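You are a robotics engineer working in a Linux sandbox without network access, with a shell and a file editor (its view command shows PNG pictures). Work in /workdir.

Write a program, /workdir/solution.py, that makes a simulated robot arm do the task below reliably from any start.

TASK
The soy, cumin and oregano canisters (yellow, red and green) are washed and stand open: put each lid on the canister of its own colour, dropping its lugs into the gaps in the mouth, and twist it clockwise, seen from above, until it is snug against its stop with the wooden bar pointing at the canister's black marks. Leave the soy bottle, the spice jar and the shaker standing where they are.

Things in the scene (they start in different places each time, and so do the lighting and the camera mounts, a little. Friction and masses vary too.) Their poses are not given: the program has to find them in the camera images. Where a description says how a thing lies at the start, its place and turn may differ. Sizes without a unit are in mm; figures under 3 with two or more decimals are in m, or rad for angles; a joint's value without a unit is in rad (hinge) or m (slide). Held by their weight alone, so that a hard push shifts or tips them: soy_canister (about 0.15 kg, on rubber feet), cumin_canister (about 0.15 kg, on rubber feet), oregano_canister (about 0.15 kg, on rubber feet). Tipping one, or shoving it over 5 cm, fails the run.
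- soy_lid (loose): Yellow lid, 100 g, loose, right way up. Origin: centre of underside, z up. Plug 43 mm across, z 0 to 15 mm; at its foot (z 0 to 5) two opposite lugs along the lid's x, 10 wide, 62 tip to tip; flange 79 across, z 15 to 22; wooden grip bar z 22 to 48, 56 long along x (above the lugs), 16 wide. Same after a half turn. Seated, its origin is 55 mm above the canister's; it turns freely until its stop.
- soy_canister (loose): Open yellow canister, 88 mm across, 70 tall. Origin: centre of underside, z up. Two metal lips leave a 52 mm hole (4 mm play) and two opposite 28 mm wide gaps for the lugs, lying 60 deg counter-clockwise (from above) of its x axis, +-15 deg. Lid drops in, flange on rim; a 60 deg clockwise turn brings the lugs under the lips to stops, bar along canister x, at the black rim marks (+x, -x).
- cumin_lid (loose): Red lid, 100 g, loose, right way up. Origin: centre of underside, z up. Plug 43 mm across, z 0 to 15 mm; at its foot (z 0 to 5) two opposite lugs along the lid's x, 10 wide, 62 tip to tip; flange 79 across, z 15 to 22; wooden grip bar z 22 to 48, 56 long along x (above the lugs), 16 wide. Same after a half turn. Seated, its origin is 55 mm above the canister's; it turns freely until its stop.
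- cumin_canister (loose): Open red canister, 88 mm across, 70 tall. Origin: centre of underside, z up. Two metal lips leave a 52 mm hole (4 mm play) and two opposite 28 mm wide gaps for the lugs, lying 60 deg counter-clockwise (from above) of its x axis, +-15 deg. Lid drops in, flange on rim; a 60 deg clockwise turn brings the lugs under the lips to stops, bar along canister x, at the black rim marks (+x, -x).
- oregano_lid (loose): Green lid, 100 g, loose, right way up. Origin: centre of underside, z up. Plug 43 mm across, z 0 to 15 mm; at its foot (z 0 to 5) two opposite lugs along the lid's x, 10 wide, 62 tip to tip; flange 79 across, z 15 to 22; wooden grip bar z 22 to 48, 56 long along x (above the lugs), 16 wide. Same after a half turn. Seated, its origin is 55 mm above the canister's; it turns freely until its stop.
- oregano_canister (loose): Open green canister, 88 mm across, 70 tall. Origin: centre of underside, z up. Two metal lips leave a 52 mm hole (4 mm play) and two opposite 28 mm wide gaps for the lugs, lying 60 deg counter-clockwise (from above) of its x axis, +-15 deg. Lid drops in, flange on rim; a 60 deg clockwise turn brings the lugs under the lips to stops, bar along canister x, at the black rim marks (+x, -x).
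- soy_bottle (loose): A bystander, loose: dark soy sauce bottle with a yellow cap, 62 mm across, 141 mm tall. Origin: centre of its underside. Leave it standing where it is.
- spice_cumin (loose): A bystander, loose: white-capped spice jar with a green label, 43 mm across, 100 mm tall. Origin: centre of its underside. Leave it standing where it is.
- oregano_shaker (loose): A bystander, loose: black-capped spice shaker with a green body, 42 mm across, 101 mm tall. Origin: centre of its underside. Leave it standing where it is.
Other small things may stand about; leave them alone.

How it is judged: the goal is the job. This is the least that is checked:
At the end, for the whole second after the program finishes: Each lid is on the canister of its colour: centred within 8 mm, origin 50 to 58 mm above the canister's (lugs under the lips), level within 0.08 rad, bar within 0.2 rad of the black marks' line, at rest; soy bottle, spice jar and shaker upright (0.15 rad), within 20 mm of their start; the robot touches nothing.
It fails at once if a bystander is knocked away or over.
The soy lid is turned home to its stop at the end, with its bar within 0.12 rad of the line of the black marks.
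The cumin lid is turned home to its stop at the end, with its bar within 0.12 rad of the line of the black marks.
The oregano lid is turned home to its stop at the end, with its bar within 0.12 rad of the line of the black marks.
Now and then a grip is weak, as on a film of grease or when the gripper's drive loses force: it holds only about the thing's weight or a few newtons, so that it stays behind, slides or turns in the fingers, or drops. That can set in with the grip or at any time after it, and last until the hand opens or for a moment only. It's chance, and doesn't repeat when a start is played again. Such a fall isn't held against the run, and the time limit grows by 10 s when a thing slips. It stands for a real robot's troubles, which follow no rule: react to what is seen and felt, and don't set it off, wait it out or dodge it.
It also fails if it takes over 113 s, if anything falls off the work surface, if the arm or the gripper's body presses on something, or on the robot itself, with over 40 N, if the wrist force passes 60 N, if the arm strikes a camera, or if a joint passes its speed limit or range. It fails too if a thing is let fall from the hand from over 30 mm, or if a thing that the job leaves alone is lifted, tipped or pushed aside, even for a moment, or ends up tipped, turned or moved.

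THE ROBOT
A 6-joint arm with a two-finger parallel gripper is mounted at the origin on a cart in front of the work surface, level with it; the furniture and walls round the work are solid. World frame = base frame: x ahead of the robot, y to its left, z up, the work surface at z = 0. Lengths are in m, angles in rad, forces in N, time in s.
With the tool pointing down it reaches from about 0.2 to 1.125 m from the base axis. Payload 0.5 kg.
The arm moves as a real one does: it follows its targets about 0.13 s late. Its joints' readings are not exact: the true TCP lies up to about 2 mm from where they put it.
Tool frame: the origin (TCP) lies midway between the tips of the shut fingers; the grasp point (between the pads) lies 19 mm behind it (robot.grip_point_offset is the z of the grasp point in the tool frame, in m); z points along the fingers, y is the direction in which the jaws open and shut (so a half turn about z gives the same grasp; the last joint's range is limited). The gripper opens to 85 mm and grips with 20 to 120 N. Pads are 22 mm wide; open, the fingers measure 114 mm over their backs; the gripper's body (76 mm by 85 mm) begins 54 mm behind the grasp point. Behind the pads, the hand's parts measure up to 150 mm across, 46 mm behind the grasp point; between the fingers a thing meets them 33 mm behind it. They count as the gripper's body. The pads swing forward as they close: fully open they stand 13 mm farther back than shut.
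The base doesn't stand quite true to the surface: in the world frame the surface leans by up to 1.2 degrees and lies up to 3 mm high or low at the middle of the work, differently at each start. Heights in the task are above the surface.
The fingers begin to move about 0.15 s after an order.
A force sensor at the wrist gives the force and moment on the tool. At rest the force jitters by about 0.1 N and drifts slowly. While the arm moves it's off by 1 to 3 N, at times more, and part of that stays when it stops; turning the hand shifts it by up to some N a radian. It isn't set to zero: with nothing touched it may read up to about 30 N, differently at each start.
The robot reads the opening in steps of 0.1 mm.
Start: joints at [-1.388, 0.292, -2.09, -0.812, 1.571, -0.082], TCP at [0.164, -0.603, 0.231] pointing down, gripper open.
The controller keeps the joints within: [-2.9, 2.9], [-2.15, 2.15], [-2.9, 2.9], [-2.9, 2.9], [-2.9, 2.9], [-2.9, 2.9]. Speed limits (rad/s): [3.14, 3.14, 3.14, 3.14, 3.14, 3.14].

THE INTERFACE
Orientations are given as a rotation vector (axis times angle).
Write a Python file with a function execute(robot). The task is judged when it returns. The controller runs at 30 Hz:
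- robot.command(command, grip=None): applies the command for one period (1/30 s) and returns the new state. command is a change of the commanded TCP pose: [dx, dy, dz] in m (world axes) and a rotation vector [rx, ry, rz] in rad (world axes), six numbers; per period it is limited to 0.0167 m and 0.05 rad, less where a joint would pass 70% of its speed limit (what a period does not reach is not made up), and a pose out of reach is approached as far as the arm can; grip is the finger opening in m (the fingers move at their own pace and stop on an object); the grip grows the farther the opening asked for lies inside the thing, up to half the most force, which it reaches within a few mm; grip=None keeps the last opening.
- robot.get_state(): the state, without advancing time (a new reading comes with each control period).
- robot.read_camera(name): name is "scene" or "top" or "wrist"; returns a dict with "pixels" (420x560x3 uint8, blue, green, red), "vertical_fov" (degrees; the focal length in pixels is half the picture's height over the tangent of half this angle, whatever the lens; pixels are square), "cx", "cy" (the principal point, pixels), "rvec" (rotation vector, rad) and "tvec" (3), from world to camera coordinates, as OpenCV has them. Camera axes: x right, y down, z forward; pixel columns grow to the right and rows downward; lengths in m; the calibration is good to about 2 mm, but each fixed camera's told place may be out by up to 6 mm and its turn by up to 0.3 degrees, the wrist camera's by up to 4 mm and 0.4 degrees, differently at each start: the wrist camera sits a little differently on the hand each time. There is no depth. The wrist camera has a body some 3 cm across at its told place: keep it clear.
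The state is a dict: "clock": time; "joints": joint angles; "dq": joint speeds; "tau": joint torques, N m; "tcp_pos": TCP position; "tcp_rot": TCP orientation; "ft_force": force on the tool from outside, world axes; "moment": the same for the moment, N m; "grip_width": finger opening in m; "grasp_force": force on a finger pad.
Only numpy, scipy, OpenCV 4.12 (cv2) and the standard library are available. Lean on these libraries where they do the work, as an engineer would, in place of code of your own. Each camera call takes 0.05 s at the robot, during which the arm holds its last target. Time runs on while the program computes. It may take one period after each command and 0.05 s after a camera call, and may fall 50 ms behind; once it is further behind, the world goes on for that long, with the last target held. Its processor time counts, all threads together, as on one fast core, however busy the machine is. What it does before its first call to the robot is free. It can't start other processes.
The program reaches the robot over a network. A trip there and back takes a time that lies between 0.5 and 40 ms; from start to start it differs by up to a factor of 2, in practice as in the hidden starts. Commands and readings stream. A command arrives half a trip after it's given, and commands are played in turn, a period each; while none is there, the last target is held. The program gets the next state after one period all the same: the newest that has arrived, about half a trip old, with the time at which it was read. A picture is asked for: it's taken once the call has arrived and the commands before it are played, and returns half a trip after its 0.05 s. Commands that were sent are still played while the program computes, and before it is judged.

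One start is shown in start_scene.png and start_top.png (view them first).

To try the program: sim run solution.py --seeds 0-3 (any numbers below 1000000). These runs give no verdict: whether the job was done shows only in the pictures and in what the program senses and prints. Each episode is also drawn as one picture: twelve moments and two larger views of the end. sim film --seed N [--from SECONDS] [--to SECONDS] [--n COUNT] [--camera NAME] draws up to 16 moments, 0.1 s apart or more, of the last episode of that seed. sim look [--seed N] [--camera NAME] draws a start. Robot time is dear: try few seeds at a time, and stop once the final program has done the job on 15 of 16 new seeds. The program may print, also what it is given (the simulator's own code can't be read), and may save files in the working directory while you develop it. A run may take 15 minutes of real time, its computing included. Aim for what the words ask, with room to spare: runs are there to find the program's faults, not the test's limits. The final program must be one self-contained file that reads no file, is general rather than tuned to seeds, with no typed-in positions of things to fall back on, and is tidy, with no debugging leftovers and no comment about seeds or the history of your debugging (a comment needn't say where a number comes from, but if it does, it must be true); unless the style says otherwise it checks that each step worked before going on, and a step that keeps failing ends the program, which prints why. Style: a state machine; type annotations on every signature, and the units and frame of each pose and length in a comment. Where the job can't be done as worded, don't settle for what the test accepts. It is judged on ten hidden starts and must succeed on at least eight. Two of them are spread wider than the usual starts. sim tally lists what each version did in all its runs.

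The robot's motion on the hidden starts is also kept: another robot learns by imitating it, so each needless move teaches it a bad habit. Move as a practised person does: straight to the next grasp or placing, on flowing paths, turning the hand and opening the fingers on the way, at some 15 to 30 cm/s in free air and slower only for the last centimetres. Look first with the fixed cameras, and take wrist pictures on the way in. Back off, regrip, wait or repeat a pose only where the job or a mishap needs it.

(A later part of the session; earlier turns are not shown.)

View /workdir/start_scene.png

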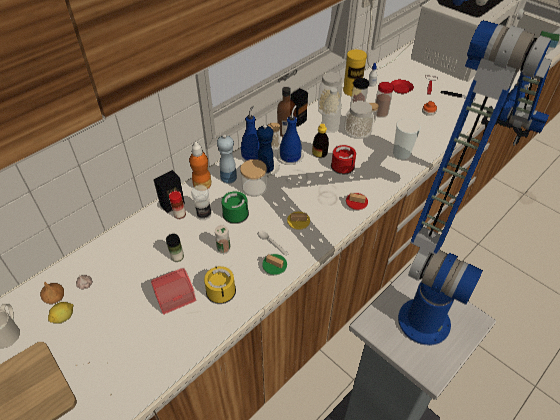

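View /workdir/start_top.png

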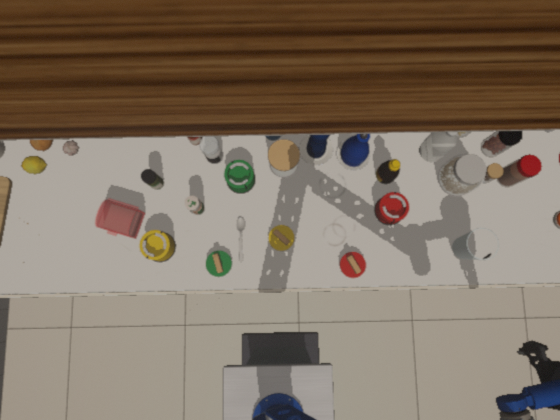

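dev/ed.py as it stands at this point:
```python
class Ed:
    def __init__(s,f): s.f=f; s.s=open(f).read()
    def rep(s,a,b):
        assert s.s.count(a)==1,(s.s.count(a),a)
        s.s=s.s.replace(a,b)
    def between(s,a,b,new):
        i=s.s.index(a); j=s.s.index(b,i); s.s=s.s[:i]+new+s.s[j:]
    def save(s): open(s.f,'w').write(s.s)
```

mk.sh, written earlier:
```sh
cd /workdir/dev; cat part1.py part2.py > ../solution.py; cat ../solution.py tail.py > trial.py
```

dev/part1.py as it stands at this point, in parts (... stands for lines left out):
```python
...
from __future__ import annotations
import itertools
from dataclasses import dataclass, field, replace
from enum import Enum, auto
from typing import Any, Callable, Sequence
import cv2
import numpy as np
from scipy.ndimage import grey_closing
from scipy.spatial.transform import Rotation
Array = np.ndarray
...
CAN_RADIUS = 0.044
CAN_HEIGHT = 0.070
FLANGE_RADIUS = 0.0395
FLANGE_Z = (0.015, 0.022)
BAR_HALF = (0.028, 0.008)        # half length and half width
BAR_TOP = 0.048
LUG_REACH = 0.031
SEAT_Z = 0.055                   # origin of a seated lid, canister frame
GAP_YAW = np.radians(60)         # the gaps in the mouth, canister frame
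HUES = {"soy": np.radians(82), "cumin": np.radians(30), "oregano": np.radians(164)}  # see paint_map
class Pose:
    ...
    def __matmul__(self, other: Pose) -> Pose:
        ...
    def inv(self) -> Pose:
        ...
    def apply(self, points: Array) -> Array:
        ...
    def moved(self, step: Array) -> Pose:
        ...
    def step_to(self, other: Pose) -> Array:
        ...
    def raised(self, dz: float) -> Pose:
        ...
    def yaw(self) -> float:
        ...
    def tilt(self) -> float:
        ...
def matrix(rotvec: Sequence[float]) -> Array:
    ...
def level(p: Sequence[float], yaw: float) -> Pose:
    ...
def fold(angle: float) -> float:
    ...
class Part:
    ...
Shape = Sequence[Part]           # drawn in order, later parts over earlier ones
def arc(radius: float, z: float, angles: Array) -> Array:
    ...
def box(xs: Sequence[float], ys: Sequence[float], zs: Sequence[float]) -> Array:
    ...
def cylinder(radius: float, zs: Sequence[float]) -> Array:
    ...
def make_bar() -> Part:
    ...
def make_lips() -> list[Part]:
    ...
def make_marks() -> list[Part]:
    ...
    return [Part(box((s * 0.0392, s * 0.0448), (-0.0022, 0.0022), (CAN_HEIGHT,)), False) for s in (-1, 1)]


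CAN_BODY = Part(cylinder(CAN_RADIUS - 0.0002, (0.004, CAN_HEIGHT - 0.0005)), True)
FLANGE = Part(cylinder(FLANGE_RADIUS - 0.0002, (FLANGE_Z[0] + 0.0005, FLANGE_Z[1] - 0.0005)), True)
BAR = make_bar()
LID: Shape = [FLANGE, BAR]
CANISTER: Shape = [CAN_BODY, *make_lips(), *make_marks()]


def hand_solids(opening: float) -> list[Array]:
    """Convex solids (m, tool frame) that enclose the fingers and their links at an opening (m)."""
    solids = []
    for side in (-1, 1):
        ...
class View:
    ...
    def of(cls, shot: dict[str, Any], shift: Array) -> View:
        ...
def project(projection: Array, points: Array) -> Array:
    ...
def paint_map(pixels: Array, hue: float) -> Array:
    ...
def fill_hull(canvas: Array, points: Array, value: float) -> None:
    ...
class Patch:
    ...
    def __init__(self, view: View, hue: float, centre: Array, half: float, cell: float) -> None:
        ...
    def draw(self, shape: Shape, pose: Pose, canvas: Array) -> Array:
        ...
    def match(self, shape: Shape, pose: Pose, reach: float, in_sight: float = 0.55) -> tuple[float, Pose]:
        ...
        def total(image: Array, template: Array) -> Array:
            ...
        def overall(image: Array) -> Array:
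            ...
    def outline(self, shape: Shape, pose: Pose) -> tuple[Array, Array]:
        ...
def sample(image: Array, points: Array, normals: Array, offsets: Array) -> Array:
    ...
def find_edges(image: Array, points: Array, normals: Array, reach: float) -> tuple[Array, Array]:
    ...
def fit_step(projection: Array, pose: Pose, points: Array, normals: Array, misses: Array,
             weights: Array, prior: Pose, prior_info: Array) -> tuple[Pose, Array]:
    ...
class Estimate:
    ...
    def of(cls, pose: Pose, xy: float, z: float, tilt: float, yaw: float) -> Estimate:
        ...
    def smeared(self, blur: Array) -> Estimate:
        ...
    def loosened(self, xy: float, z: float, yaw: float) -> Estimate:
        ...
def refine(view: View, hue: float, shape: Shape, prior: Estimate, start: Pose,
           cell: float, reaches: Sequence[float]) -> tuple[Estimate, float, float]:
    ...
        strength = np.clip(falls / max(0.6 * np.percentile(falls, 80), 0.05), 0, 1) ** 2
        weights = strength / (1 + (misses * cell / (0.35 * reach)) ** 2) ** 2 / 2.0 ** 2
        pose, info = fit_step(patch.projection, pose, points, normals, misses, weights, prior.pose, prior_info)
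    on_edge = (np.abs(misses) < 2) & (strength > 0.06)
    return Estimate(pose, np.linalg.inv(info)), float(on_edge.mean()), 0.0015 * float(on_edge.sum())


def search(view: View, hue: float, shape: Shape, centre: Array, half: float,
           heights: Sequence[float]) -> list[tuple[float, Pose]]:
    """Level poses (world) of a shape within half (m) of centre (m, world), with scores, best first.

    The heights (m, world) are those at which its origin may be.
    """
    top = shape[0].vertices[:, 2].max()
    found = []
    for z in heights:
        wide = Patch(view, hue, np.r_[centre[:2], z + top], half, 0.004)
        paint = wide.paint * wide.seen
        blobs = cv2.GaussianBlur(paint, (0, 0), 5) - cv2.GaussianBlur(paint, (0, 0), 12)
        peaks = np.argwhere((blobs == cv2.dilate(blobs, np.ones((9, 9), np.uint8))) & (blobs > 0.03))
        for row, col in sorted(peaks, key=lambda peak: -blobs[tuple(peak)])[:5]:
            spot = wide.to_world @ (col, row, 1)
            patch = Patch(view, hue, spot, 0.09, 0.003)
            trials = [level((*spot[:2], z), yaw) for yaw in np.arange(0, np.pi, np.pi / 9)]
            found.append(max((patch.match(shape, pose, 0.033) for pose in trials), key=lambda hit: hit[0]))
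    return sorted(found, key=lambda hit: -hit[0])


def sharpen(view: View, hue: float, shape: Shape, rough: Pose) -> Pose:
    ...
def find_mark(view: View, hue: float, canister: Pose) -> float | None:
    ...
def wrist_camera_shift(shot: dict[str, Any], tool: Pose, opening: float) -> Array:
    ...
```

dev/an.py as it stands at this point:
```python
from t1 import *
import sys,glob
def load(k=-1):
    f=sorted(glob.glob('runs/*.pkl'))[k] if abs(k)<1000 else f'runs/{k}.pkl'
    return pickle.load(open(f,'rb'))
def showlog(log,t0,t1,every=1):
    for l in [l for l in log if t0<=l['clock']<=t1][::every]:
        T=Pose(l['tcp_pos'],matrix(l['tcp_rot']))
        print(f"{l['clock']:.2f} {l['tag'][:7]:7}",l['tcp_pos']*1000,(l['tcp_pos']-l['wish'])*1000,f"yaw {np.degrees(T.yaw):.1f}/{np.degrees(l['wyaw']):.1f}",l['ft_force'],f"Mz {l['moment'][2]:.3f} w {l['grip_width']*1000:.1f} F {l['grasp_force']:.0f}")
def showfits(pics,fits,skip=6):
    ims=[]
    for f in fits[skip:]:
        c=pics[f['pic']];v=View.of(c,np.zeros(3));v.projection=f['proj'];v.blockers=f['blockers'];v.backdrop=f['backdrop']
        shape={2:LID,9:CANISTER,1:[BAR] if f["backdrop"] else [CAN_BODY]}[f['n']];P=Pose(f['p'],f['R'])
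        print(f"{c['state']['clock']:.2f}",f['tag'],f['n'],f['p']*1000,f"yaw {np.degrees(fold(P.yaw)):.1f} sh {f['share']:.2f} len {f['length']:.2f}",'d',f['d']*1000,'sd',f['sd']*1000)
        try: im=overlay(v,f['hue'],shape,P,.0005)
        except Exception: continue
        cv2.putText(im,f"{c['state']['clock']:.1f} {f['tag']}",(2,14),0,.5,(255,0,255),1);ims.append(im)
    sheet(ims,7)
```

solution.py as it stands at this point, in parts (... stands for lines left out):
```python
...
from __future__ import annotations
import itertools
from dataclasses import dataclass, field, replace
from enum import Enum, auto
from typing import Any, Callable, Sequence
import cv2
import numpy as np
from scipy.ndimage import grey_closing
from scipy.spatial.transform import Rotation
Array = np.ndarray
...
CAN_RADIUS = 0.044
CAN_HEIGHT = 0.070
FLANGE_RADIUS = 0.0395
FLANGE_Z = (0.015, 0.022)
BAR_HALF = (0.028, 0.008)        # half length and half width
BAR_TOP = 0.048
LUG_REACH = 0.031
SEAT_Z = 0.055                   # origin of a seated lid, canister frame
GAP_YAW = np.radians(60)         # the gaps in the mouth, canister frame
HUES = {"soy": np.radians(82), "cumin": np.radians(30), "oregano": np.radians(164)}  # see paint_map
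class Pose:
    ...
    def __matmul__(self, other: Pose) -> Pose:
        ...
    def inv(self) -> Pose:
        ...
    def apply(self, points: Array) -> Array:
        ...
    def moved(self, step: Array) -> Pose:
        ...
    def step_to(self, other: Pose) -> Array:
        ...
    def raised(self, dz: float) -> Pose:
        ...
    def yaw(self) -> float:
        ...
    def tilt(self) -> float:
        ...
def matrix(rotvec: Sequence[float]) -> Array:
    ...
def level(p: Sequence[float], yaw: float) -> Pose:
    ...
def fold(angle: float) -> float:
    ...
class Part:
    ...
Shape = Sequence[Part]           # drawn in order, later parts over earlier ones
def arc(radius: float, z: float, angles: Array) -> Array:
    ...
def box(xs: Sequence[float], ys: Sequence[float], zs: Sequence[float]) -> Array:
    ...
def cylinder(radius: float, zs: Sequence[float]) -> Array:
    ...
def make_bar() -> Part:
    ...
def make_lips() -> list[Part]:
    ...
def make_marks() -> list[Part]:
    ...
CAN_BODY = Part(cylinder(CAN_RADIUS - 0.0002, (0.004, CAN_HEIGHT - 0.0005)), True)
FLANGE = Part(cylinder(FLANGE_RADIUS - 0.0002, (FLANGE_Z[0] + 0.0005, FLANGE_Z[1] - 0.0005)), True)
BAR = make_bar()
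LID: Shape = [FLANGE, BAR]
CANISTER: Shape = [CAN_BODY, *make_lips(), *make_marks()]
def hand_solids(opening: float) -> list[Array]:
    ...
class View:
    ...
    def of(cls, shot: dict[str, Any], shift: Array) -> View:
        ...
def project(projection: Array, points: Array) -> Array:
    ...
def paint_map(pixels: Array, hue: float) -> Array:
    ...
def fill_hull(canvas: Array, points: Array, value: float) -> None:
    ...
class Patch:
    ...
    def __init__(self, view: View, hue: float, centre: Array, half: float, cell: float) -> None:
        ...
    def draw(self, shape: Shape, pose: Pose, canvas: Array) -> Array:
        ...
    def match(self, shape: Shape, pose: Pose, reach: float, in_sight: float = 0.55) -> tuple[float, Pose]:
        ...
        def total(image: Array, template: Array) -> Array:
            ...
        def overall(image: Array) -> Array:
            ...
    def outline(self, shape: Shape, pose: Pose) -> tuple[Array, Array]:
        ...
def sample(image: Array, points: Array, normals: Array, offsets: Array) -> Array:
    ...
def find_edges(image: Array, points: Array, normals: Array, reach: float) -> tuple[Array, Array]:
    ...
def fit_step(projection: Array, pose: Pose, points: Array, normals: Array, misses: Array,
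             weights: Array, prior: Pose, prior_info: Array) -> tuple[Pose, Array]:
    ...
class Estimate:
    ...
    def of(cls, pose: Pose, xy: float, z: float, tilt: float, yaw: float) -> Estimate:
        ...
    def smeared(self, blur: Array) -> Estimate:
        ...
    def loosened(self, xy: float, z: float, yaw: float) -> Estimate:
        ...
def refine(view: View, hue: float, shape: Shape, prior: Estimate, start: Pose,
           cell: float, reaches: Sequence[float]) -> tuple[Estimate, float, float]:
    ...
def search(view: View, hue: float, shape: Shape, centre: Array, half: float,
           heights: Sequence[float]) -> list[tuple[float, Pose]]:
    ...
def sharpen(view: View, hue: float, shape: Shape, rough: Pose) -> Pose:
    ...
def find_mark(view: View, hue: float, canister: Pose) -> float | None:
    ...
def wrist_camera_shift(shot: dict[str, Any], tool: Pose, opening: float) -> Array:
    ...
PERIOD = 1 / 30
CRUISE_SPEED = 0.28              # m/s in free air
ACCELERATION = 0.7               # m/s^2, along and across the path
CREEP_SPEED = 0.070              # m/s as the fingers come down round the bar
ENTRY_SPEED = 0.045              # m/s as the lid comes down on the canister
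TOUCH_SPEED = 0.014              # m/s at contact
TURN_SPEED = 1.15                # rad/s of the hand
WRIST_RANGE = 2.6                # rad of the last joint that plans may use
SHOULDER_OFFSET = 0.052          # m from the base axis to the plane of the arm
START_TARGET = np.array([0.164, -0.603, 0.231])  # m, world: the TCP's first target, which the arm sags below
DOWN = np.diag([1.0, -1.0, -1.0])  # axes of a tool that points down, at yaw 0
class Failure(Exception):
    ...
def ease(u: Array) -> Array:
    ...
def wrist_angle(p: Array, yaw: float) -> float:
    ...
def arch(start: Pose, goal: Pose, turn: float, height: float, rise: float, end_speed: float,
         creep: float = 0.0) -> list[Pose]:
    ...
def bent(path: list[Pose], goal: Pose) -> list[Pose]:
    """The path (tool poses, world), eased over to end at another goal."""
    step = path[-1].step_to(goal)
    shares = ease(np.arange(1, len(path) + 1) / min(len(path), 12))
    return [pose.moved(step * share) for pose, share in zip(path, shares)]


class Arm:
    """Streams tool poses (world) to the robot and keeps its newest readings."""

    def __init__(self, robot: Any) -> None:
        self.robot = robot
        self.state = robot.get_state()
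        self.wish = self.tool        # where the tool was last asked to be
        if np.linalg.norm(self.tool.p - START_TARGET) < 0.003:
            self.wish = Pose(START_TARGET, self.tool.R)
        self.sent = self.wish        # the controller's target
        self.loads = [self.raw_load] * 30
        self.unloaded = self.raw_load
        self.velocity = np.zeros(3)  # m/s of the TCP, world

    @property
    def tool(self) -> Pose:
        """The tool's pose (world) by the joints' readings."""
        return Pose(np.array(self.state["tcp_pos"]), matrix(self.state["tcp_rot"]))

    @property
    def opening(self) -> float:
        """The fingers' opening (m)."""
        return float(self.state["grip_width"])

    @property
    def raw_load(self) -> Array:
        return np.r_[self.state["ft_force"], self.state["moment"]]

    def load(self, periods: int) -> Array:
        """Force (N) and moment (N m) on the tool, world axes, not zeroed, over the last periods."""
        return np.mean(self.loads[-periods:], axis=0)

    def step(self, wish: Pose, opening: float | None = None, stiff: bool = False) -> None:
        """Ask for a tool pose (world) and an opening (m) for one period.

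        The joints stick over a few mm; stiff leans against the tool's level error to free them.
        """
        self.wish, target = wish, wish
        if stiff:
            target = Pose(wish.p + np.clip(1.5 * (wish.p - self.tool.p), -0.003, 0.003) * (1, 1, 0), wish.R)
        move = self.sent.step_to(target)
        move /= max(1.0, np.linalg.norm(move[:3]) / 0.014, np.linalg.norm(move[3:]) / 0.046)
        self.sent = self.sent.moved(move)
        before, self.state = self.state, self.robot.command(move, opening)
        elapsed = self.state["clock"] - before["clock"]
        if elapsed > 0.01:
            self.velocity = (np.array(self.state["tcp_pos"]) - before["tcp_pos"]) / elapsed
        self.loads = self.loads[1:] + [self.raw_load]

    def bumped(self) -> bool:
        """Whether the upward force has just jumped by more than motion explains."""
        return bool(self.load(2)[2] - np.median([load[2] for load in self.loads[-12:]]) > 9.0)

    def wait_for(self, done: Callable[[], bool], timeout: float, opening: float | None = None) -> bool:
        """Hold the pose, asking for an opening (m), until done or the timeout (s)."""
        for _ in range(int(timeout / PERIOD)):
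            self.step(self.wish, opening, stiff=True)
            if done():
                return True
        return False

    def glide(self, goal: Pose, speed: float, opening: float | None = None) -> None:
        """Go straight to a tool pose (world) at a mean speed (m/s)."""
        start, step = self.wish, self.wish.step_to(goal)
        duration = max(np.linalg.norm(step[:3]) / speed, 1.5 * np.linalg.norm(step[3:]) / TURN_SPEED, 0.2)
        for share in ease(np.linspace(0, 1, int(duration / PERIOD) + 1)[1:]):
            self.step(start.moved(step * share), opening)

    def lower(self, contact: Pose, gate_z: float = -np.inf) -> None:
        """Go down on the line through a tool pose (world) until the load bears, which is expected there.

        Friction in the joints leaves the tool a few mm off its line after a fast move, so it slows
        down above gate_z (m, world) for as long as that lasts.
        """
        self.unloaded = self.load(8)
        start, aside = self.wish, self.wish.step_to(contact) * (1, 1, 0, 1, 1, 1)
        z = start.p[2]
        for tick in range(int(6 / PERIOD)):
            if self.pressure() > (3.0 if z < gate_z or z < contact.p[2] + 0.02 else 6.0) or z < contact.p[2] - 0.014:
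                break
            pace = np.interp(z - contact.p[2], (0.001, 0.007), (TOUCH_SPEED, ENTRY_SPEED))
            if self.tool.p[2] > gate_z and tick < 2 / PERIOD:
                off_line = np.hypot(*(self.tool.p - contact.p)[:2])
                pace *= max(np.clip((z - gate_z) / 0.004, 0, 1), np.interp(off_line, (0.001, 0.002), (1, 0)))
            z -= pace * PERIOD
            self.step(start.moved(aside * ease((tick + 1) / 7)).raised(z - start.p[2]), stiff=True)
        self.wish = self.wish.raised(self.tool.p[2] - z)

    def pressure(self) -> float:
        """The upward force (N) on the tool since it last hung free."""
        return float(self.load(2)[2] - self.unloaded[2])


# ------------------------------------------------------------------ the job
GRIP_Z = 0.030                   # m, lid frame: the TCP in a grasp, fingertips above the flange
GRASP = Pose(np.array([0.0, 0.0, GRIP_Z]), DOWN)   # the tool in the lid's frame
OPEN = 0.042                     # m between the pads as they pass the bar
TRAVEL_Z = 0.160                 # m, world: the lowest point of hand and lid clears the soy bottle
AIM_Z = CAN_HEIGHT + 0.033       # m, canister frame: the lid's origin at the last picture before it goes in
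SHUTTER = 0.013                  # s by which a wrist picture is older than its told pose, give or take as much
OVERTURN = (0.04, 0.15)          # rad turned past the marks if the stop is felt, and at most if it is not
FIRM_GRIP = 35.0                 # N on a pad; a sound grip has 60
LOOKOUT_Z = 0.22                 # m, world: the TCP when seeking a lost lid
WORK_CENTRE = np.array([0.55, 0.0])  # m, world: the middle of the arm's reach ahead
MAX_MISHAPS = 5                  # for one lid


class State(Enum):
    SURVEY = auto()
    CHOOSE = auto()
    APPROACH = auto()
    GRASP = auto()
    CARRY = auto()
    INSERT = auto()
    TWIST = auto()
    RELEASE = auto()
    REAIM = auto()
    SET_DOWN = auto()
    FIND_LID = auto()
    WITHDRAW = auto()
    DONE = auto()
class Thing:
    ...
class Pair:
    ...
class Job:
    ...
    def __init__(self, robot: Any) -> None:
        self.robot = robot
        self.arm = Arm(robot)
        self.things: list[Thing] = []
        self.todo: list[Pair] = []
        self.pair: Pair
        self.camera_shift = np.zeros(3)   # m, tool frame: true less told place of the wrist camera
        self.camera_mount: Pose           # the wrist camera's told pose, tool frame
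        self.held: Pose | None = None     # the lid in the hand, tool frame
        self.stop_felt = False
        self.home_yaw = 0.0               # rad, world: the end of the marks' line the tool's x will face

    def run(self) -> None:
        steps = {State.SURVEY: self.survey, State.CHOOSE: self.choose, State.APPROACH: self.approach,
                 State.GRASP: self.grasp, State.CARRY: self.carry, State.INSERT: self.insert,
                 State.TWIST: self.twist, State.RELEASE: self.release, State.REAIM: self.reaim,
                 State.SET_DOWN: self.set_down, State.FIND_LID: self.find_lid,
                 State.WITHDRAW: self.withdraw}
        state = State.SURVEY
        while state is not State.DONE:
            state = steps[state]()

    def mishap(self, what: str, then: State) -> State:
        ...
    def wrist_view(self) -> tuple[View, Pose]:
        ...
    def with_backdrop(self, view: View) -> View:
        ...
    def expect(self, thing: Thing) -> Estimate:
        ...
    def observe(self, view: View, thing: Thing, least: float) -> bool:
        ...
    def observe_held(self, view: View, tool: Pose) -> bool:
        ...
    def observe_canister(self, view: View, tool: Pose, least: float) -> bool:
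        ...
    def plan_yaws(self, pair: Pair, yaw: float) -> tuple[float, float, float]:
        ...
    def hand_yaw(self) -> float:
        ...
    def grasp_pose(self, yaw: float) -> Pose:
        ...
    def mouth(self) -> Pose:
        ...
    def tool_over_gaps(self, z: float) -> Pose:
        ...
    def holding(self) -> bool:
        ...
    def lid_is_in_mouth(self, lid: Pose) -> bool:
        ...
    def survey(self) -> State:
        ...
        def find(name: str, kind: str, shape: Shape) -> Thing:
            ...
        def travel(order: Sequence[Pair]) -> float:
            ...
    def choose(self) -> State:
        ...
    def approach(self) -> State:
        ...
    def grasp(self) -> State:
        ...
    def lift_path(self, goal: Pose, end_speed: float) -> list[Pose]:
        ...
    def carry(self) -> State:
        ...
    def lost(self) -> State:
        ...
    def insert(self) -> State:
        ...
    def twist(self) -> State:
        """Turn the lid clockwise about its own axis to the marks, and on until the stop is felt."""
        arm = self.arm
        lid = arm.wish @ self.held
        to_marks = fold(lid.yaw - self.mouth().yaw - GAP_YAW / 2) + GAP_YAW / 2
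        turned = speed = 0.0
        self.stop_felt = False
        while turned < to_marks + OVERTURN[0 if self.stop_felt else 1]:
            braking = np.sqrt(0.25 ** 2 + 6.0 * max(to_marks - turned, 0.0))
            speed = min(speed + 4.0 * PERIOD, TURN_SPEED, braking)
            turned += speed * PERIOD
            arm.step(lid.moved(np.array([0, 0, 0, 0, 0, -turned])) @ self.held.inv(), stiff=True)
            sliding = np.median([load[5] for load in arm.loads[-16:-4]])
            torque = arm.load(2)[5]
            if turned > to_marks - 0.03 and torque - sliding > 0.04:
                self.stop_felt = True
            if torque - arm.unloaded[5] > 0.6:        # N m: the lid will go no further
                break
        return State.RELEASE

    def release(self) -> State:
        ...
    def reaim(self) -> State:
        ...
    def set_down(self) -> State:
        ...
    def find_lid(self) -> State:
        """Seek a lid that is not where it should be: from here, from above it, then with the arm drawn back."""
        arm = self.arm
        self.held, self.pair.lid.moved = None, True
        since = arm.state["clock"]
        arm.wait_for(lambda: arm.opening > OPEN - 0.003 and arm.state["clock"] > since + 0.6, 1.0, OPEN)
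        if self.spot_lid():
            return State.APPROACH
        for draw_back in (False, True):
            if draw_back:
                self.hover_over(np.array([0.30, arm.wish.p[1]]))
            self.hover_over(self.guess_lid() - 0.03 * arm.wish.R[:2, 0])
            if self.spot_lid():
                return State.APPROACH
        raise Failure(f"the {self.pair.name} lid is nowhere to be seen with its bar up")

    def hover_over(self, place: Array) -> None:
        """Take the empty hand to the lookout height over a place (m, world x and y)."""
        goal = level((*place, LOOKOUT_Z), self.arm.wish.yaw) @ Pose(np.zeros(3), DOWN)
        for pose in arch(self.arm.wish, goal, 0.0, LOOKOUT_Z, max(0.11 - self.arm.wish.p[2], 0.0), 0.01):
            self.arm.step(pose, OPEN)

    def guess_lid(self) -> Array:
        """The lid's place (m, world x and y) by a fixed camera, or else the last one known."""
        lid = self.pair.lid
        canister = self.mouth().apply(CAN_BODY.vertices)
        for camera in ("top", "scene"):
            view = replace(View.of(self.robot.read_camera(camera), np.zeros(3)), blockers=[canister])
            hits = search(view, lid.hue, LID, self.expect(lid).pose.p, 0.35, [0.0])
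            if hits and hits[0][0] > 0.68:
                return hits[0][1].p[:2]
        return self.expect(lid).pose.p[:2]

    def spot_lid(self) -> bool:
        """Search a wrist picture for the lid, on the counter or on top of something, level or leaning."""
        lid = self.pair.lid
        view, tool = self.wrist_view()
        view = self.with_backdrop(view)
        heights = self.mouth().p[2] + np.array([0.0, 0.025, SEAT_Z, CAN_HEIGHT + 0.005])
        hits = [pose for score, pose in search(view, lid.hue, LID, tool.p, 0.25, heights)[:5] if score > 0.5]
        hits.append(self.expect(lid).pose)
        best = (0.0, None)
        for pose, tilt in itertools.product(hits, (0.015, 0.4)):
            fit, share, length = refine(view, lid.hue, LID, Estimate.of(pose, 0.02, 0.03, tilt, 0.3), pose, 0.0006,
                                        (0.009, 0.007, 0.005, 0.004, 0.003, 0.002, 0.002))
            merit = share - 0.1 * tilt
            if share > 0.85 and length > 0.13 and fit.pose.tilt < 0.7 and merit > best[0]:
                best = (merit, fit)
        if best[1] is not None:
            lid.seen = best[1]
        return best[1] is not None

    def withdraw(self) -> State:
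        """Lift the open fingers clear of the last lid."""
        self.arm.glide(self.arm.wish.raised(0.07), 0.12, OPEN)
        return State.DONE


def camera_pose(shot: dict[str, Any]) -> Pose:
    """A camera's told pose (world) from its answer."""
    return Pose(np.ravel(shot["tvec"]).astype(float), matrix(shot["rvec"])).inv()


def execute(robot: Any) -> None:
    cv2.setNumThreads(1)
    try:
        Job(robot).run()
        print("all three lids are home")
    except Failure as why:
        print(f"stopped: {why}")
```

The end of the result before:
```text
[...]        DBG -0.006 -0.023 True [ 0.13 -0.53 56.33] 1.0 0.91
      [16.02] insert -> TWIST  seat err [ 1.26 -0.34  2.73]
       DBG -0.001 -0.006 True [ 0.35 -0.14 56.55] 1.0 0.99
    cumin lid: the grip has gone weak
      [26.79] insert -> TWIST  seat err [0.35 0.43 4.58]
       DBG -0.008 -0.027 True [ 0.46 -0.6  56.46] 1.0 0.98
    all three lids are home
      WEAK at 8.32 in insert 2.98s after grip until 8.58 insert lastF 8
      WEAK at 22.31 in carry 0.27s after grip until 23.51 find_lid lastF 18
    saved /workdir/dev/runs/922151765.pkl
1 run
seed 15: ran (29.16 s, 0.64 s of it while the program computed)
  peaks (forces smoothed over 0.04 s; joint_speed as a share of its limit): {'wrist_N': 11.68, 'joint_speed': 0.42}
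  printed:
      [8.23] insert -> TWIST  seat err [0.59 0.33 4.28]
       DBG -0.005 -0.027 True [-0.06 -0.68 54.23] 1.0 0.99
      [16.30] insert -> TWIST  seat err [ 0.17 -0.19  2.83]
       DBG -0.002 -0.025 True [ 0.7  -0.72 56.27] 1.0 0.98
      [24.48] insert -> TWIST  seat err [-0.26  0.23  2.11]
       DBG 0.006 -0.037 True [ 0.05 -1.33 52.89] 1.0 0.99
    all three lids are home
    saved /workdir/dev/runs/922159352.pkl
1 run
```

```bash
cd /workdir/dev; python3 - <<'E'
from ed import Ed
e=Ed('part1.py')
e.rep('''CANISTER: Shape = [''','''PLUG = Part(cylinder(0.0215, (0.0, FLANGE_Z[0])), True)
LUGS = Part(box((-LUG_REACH, LUG_REACH), (-0.005, 0.005), (0.0, 0.005)), True)
# A lid that has fallen bar down leans on an edge of the bar and on the flange.  The toppled frame has
# its origin on the counter under the flange's centre, x along the bar and y towards the raised side.
TOPPLED = Pose(np.array([0.0, -0.0118, 0.0418]), matrix((np.radians(-141), 0, 0)))   # the lid in that frame
TOPPLED_LID: Shape = [Part(TOPPLED.apply(part.vertices), part.painted) for part in (BAR, FLANGE, PLUG, LUGS)]
CANISTER: Shape = [''')
e.rep('''           heights: Sequence[float]) ->''','''           heights: Sequence[float], yaw_range: float = np.pi) ->''')
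e.rep("np.arange(0, np.pi, np.pi / 9)]","np.arange(0, yaw_range, np.pi / 9)]")
e.rep("are those at which its origin may be.","are those at which its origin may be; it looks the same after yaw_range (rad).")
e.save()
E
cat > t3.py <<'E'
from an import *
d=pickle.load(open('fix0.pkl','rb'));s=d['state'];T0=Pose(s['tcp_pos'],matrix(s['tcp_rot']))
def campose(c): return Pose(np.array(c['tvec']),matrix(c['rvec'])).inv()
mount=T0.inv()@campose(d['wrist']);ims=[]
for k,n in ((922090738,'cumin'),(922096853,'oregano'),(922093209,'oregano'),(922090823,'cumin')):
    log,pics,fits=load(k);s=pics[0]['state'];sh=wrist_camera_shift(pics[0],Pose(s['tcp_pos'],matrix(s['tcp_rot'])),s['grip_width'])
    can=fits[2*list(HUES).index(n)+1];can=Pose(can['p'],can['R']);h=HUES[n];print(k)
    for c in [p for p in pics if p['tag']=='find_lid'][-7:]:
        if c['name']=='wrist':
            tool=campose(c)@mount.inv();v=View.of(c,tool.R@sh);v.blockers=[tool.apply(x) for x in hand_solids(.042)];ctr=tool.p;half=.25
        else: v=View.of(c,np.zeros(3));v.blockers=[];ctr=c['state']['tcp_pos'];half=.35
        v.blockers+=[can.apply(cylinder(.05,(0,.07)))]
        t=time.time();H=search(v,h,TOPPLED_LID,ctr,half,[0.],2*np.pi);t=time.time()-t
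        U=search(v,h,LID,ctr,half,[0.])
        print(' ',c['name'],[(round(a,2),(p.p[:2]*1000).round().tolist(),round(np.degrees(p.yaw))) for a,p in H[:2]],'upright',[round(a,2) for a,p in U[:1]],round(t,2))
        if c['name']=='wrist' and H and H[0][0]>.5:
          for fl in (0,np.pi):
            p=H[0][1]@level((0,0,0),fl)
            f,a,b=refine(v,h,TOPPLED_LID,Estimate.of(p,.02,.005,.02,.4),p,.0006,(.009,.007,.005,.004,.003,.002,.002))
            print('     ',f.pose.p*1000,round(np.degrees(f.pose.yaw)),round(f.pose.tilt,3),round(a,2),round(b,2));ims.append(overlay(v,h,TOPPLED_LID,f.pose))
sheet(ims,6)
E
python3 t3.py
```

View /workdir/dev/o.png

```text
922090738
  wrist [(0.35, [725.0, -371.0], -20)] upright [0.3] 0.07
  top [(0.89, [501.0, -205.0], -20), (0.61, [796.0, -681.0], 60)] upright [0.35] 0.29
  scene [(0.9, [510.0, -203.0], 160), (0.58, [302.0, -630.0], 100)] upright [0.43] 0.28
  wrist [(0.91, [502.0, -196.0], 180), (0.36, [717.0, -370.0], 180)] upright [0.65] 0.11
      [ 500.19 -196.79   -4.03] 177 0.013 0.94 0.15
      [ 500.84 -194.53    0.83] 4 0.0 0.19 0.03
  top [(0.88, [500.0, -205.0], -20)] upright [0.36] 0.06
  scene [(0.89, [511.0, -201.0], 160), (0.57, [306.0, -427.0], 120)] upright [0.44] 0.28
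  wrist [(0.9, [503.0, -196.0], 180), (0.35, [715.0, -367.0], 40)] upright [0.63] 0.12
      [ 500.27 -196.94   -4.08] 177 0.014 0.91 0.15
      [ 500.89 -194.87    0.65] 1 0.0 0.19 0.03
922096853
  wrist [] upright [] 0.0
  top [(0.79, [649.0, -144.0], 40)] upright [0.31] 0.09
  scene [(0.79, [636.0, -141.0], 40)] upright [0.59] 0.05
  wrist [(0.54, [632.0, -152.0], 120)] upright [0.5] 0.06
      [ 632.58 -147.85    0.71] 117 0.002 0.38 0.06
      [ 645.26 -139.18   -3.66] -69 0.011 0.98 0.14
  top [(0.79, [649.0, -143.0], 40)] upright [0.31] 0.06
  scene [(0.79, [636.0, -141.0], 40)] upright [0.6] 0.07
  wrist [(0.5, [632.0, -158.0], 140)] upright [0.55] 0.06
      [ 633.69 -151.48   -1.63] 131 0.002 0.26 0.04
      [ 645.63 -138.49   -5.95] -70 0.017 0.99 0.14
922093209
  wrist [(0.83, [477.0, -241.0], -80)] upright [0.46] 0.06
      [ 476.35 -238.73   -4.35] -82 0.011 0.81 0.17
      [ 475.62 -240.66    1.53] 100 0.002 0.14 0.03
  top [(0.67, [474.0, -241.0], -40)] upright [0.32] 0.06
  scene [(0.81, [490.0, -249.0], -60)] upright [0.43] 0.06
  wrist [(0.81, [476.0, -240.0], -80)] upright [0.34] 0.06
      [ 476.22 -238.82   -6.02] -82 0.014 0.86 0.19
      [ 472.27 -239.87    1.44] 79 0.003 0.25 0.06
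  top [(0.82, [475.0, -246.0], 120)] upright [0.29] 0.06
  scene [(0.83, [487.0, -251.0], -80)] upright [0.53] 0.06
  wrist [(0.81, [479.0, -242.0], -80)] upright [0.34] 0.06
      [ 476.55 -239.14   -5.91] -82 0.014 0.86 0.19
      [ 478.14 -240.07   -0.1 ] 96 0.001 0.19 0.04
922090823
  wrist [(0.85, [525.0, 34.0], 140)] upright [0.33] 0.06
      [525.88  35.27  -3.25] 135 0.005 0.99 0.23
      [523.64  31.86  -4.16] -13 0.004 0.99 0.23
  top [(0.46, [862.0, 251.0], 120)] upright [0.43] 0.06
  scene [(0.81, [522.0, 41.0], 0), (0.57, [880.0, 231.0], -40)] upright [0.49] 0.28
  wrist [(0.85, [523.0, 32.0], -20)] upright [0.38] 0.06
      [524.38  31.9   -4.46] -13 0.005 1.0 0.23
      [526.21  33.36   2.53] 148 0.034 0.72 0.16
  top [(0.83, [531.0, 34.0], 180)] upright [0.29] 0.06
  scene [(0.81, [522.0, 41.0], 0), (0.53, [295.0, -252.0], 140)] upright [0.48] 0.28
  wrist [(0.84, [525.0, 31.0], -40)] upright [0.38] 0.06
      [524.72  31.98  -4.3 ] -13 0.007 1.0 0.23
      [525.8   33.06   2.63] 145 0.025 0.59 0.14
```

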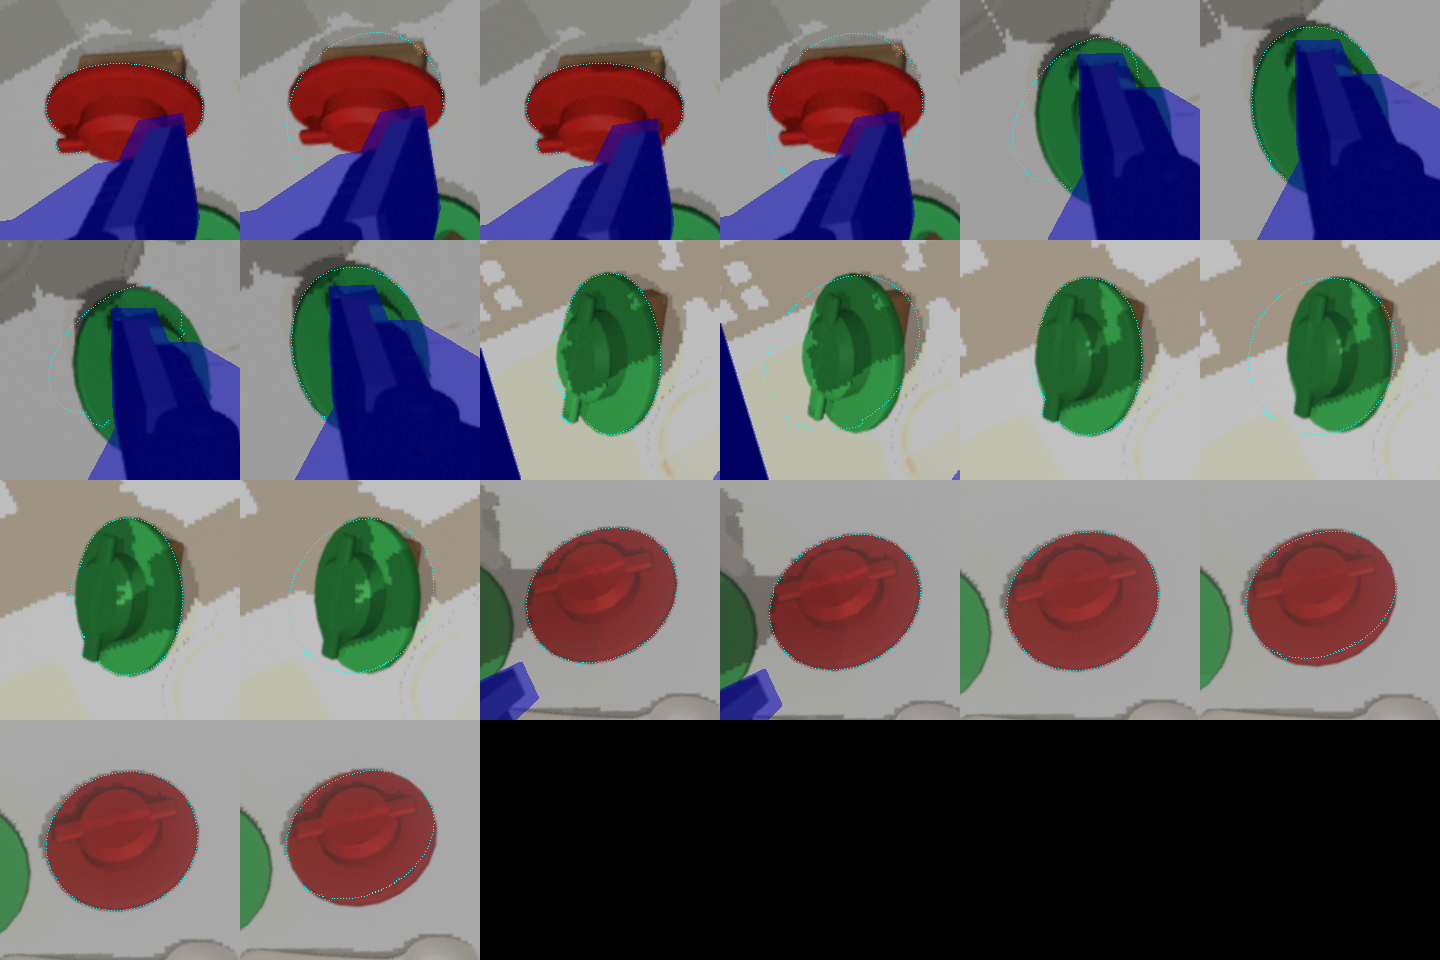

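```bash
cd /workdir/dev; python3 - <<'E'
from ed import Ed
e=Ed('part2.py')
e.between("    def glide(","    def lower(",'''    def glide(self, goal: Pose, speed: float, opening: float | None = None, guarded: bool = False) -> bool:
        """Go straight to a tool pose (world) at a mean speed (m/s).  If guarded, a bump ends the move."""
        start, step = self.wish, self.wish.step_to(goal)
        duration = max(np.linalg.norm(step[:3]) / speed, 1.5 * np.linalg.norm(step[3:]) / TURN_SPEED, 0.2)
        for share in ease(np.linspace(0, 1, int(duration / PERIOD) + 1)[1:]):
            self.step(start.moved(step * share), opening)
            if guarded and self.bumped():
                self.glide(start, speed)
                return False
        return True

''')
e.rep("    FIND_LID = auto()\n","    FIND_LID = auto()\n    RIGHT_LID = auto()\n")
e.rep("                 State.WITHDRAW: self","                 State.RIGHT_LID: self.right_lid, State.WITHDRAW: self")
e.rep("        self.stop_felt = False\n        self.home_yaw","        self.toppled: Pose                # world: the toppled frame of a lid that lies bar down\n        self.stop_felt = False\n        self.home_yaw")
e.rep("MAX_MISHAPS = 5 ","PINCH = np.array([0.0, -0.0285, 0.0185])  # m, lid frame: the TCP on the raised flange of a toppled lid\nPINCH_LEAN = np.radians(28)      # of the hand, to one side as it takes that lid and to the other as it lets go\nMAX_MISHAPS = 6 ")
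e.between("        if self.spot_lid():\n            return State.APPROACH\n        for draw","    def hover_over",'''        for attempt in range(3):
            if attempt == 2:
                self.hover_over(np.array([0.32, arm.wish.p[1]]))
            if attempt > 0:
                self.hover_over(self.guess_lid() - 0.05 * arm.wish.R[:2, 0])
            view, tool = self.wrist_view()
            if self.spot_upright(view, tool):
                return State.APPROACH
            if self.spot_toppled(view, tool):
                return State.RIGHT_LID
        raise Failure(f"the {self.pair.name} lid is lost, or lies in a way that cannot be grasped")

''')
e.between("    def guess_lid","    def withdraw",'''    def guess_lid(self) -> Array:
        """The lid's place (m, world x and y) by a fixed camera, or else the last one known."""
        lid = self.pair.lid
        last = self.expect(lid).pose.p
        canister = self.mouth().apply(cylinder(CAN_RADIUS + 0.008, (0.0, CAN_HEIGHT)))
        for camera in ("top", "scene"):
            view = replace(View.of(self.robot.read_camera(camera), np.zeros(3)), blockers=[canister])
            hits = [hit for shape in (LID, TOPPLED_LID) for hit in search(view, lid.hue, shape, last, 0.35, [0.0])]
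            places = [pose.p[:2] for score, pose in hits if score > 0.66]
            if places:
                return min(places, key=lambda place: np.linalg.norm(place - last[:2]))
        return last[:2]

    def spot_upright(self, view: View, tool: Pose) -> bool:
        """Search a wrist view for the lid with its bar up: on the counter or on something, level or leaning."""
        lid, view = self.pair.lid, self.with_backdrop(view)
        heights = self.mouth().p[2] + np.array([0.0, 0.025, SEAT_Z, CAN_HEIGHT + 0.005])
        hits = [pose for score, pose in search(view, lid.hue, LID, tool.p, 0.25, heights)[:5] if score > 0.5]
        starts = [Estimate.of(pose, 0.02, 0.03, tilt, 0.3)
                  for pose in (*hits, self.expect(lid).pose) for tilt in (0.015, 0.4)]
        fit = best_fit(view, lid.hue, LID, starts, 0.13)
        if fit is None or fit.pose.tilt > 0.7:
            return False
        lid.seen = fit
        return True

    def spot_toppled(self, view: View, tool: Pose, known: Sequence[Pose] = ()) -> bool:
        """Search a wrist view for the lid lying bar down on the counter, also near known poses (world)."""
        lid = self.pair.lid
        view = replace(view, blockers=[*view.blockers, self.mouth().apply(cylinder(CAN_RADIUS + 0.004, (0, CAN_HEIGHT)))])
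        hits = search(view, lid.hue, TOPPLED_LID, tool.p, 0.25, [self.mouth().p[2]], 2 * np.pi)
        poses = [pose @ level((0, 0, 0), turn) for score, pose in hits[:2] if score > 0.5 for turn in (0, np.pi)]
        fit = best_fit(view, lid.hue, TOPPLED_LID,
                       [Estimate.of(pose, 0.02, 0.005, 0.04, 0.4) for pose in (*known, *poses)], 0.09)
        if fit is None:
            return False
        self.toppled = fit.pose
        lid.seen = Estimate.of(level(fit.pose.p, fit.pose.yaw), 0.03, 0.01, 0.1, 1.0)
        return True

    def right_lid(self) -> State:
        """Pinch the raised flange of a toppled lid, stand it on edge leaning the other way, and let go."""
        arm = self.arm
        yaws = [yaw for yaw in fold(self.toppled.yaw) + np.pi * np.arange(-1, 2)
                if abs(wrist_angle(self.toppled.p, yaw)) < 2.0]
        yaw = min(yaws, key=lambda option: abs(option - self.hand_yaw()))

        def hand(point: Array, lean: float, back: float) -> Pose:
            """The tool (world) aimed at a point (m, world) from `back` (m), leaning (rad) to the raised side."""
            along = self.toppled.yaw
            R = matrix((-lean * np.cos(along), -lean * np.sin(along), 0)) @ matrix((0, 0, yaw + fold(along - yaw))) @ DOWN
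            return Pose(point - back * R[:, 2], R)

        def pinch(back: float) -> Pose:
            return hand((self.toppled @ TOPPLED).apply(PINCH), PINCH_LEAN, back)

        for pose in arch(arm.wish, pinch(0.06), yaw - self.hand_yaw(), TRAVEL_Z, 0.02, 0.01):
            arm.step(pose, 0.028)
        arm.wait_for(lambda: np.linalg.norm(arm.velocity) < 0.01, 0.5)
        planned = self.toppled
        if not self.spot_toppled(*self.wrist_view(), [planned]):
            return self.mishap("lies bar down and is hard to make out", State.FIND_LID)
        if np.cos(self.toppled.yaw - planned.yaw) < 0.9:
            return self.mishap("leans another way than it seemed", State.RIGHT_LID)
        arm.glide(pinch(0.025), 0.07)
        if not arm.glide(pinch(0.0), 0.04, guarded=True):
            return self.mishap("lies bar down and the fingers cannot get at it", State.FIND_LID)
        if not arm.wait_for(lambda: arm.state["grasp_force"] > FIRM_GRIP and arm.opening > 0.003, 1.0, 0.0):
            arm.glide(pinch(0.06), 0.08, 0.028)
            return self.mishap("lies bar down and the pinch missed", State.FIND_LID)
        edge, hang = self.toppled.apply(np.array([0.0, 0.028, 0.0])), FLANGE_RADIUS - PINCH[1]
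        standing = hand(edge, -PINCH_LEAN, hang)
        arm.glide(arm.wish.raised(0.035), 0.07)
        arm.glide(standing.raised(0.02), 0.07, guarded=True)
        if arm.opening > 0.003:
            arm.lower(standing)
        arm.wait_for(lambda: arm.opening > 0.030, 1.0, 0.036)
        arm.glide(hand(edge, -PINCH_LEAN, hang + 0.05), 0.06)
        return self.mishap("had fallen bar down and was turned over", State.FIND_LID)

''')
e.save()
e=Ed('part1.py')
e.rep("def search(",'''def best_fit(view: View, hue: float, shape: Shape, starts: Sequence[Estimate], least: float) -> Estimate | None:
    """The best of the fits from rough starts (world) that have at least `least` (m) of outline on edges.

    A later start must do clearly better than an earlier one.
    """
    best, to_beat = None, 0.8
    for start in starts:
        fit, share, length = refine(view, hue, shape, start, start.pose, 0.0006,
                                    (0.009, 0.007, 0.005, 0.004, 0.003, 0.002, 0.002))
        if share > to_beat and length > least:
            best, to_beat = fit, share + 0.02
        if to_beat > 1.0:
            break
    return best


def search(''')
e.save()
E
sed -i 's/shape={2:LID,/shape={4:TOPPLED_LID,2:LID,/' an.py; sh mk.sh; cd ..; sim run dev/drop.py --seeds 6-9 | grep -v "home, bar"
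```

```text
seed 6: ran (60.45 s, 3.16 s of it while the program computed)
  peaks (forces smoothed over 0.04 s; joint_speed as a share of its limit): {'wrist_N': 12.55, 'joint_speed': 0.68}
  printed:
      INJECT cumin 0.79 left 0.073
    cumin lid: slipped out of the fingers
    cumin lid: had fallen bar down and was turned over
      [19.79] insert -> TWIST  seat err [ 0.77 -0.05  1.76]
       DBG 0.027 -0.012 True [-1.97 -1.21 53.94] 1.0 1.0
    oregano lid: the grip has gone weak
    oregano lid: slipped out of the fingers
      INJECT oregano 0.9 left 0.012
    oregano lid: slipped out of the fingers
       DBG 0.126 -0.002 True [ 0.79 -3.96 53.62] 1.0 0.96
    oregano lid: is 0.13 rad short of its stop
       DBG -0.012 -0.014 False [ 0.96 -0.08 55.41] 0.99 1.0
      INJECT soy 0.75 left 0.049
    soy lid: slipped out of the fingers
    soy lid: had fallen bar down and was turned over
      [55.67] insert -> TWIST  seat err [ 0.2  -0.24  1.53]
       DBG 0.028 -0.022 True [-0.8  -1.55 53.22] 1.0 1.0
    all three lids are home
      WEAK at 7.81 in carry 1.92s after grip until 8.07 find_lid lastF 0
      WEAK at 26.55 in carry 0.27s after grip until 26.75 find_lid lastF 0
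      WEAK at 30.59 in carry 2.22s after grip until 30.82 find_lid lastF 0
      WEAK at 41.42 in carry 1.62s after grip until 41.66 find_lid lastF 0
    saved /workdir/dev/runs/922189446.pkl
seed 7: ran (30.38 s, 2.64 s of it while the program computed)
  peaks (forces smoothed over 0.04 s; joint_speed as a share of its limit): {'wrist_N': 36.7, 'joint_speed': 0.37}
  printed:
      INJECT cumin 0.82 left 0.052
    cumin lid: slipped out of the fingers
    cumin lid: lies bar down and the fingers cannot get at it
    cumin lid: lies bar down and the fingers cannot get at it
    cumin lid: lies bar down and the fingers cannot get at it
    cumin lid: lies bar down and the fingers cannot get at it
    cumin lid: lies bar down and the fingers cannot get at it
    stopped: the cumin lid keeps failing; last: lies bar down and the fingers cannot get at it
      WEAK at 7.09 in carry 1.88s after grip until 7.33 find_lid lastF 0
    saved /workdir/dev/runs/922180105.pkl
seed 8: ran (13.04 s, 0.94 s of it while the program computed)
  peaks (forces smoothed over 0.04 s; joint_speed as a share of its limit): {'wrist_N': 6.41, 'joint_speed': 0.51}
  printed:
      INJECT oregano 0.31 left 0.084
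    oregano lid: slipped out of the fingers
    stopped: the oregano lid is lost, or lies in a way that cannot be grasped
      WEAK at 5.67 in carry 1.12s after grip until 5.94 find_lid lastF 0
    saved /workdir/dev/runs/922178281.pkl
seed 9: stopped at 22.40 s: the force at the wrist passed 60 N (22.4 s, 1.18 s of it while the program computed)
  peaks (forces smoothed over 0.04 s; joint_speed as a share of its limit): {'wrist_N': 62.6, 'joint_speed': 0.45}
  printed:
      INJECT cumin 0.3 left 0.331
    cumin lid: slipped out of the fingers
      [11.91] insert -> TWIST  seat err [0.1  0.54 1.21]
       DBG 0.005 -0.004 True [ 0.24 -0.26 53.16] 1.0 0.94
      INJECT soy 0.88 left 0.03
    soy lid: slipped out of the fingers
      WEAK at 6.23 in carry 1.43s after grip until 6.47 find_lid lastF 0
      WEAK at 20.12 in carry 2.72s after grip until 20.35 find_lid lastF 0
    saved /workdir/dev/runs/922180030.pkl
seed 6 drawn, picture: /workdir/pics/film_40_6.png
seed 7 drawn, picture: /workdir/pics/film_40_7.png
seed 8 drawn, picture: /workdir/pics/film_40_8.png
seed 9 drawn, picture: /workdir/pics/film_40_9.png
4 run
```

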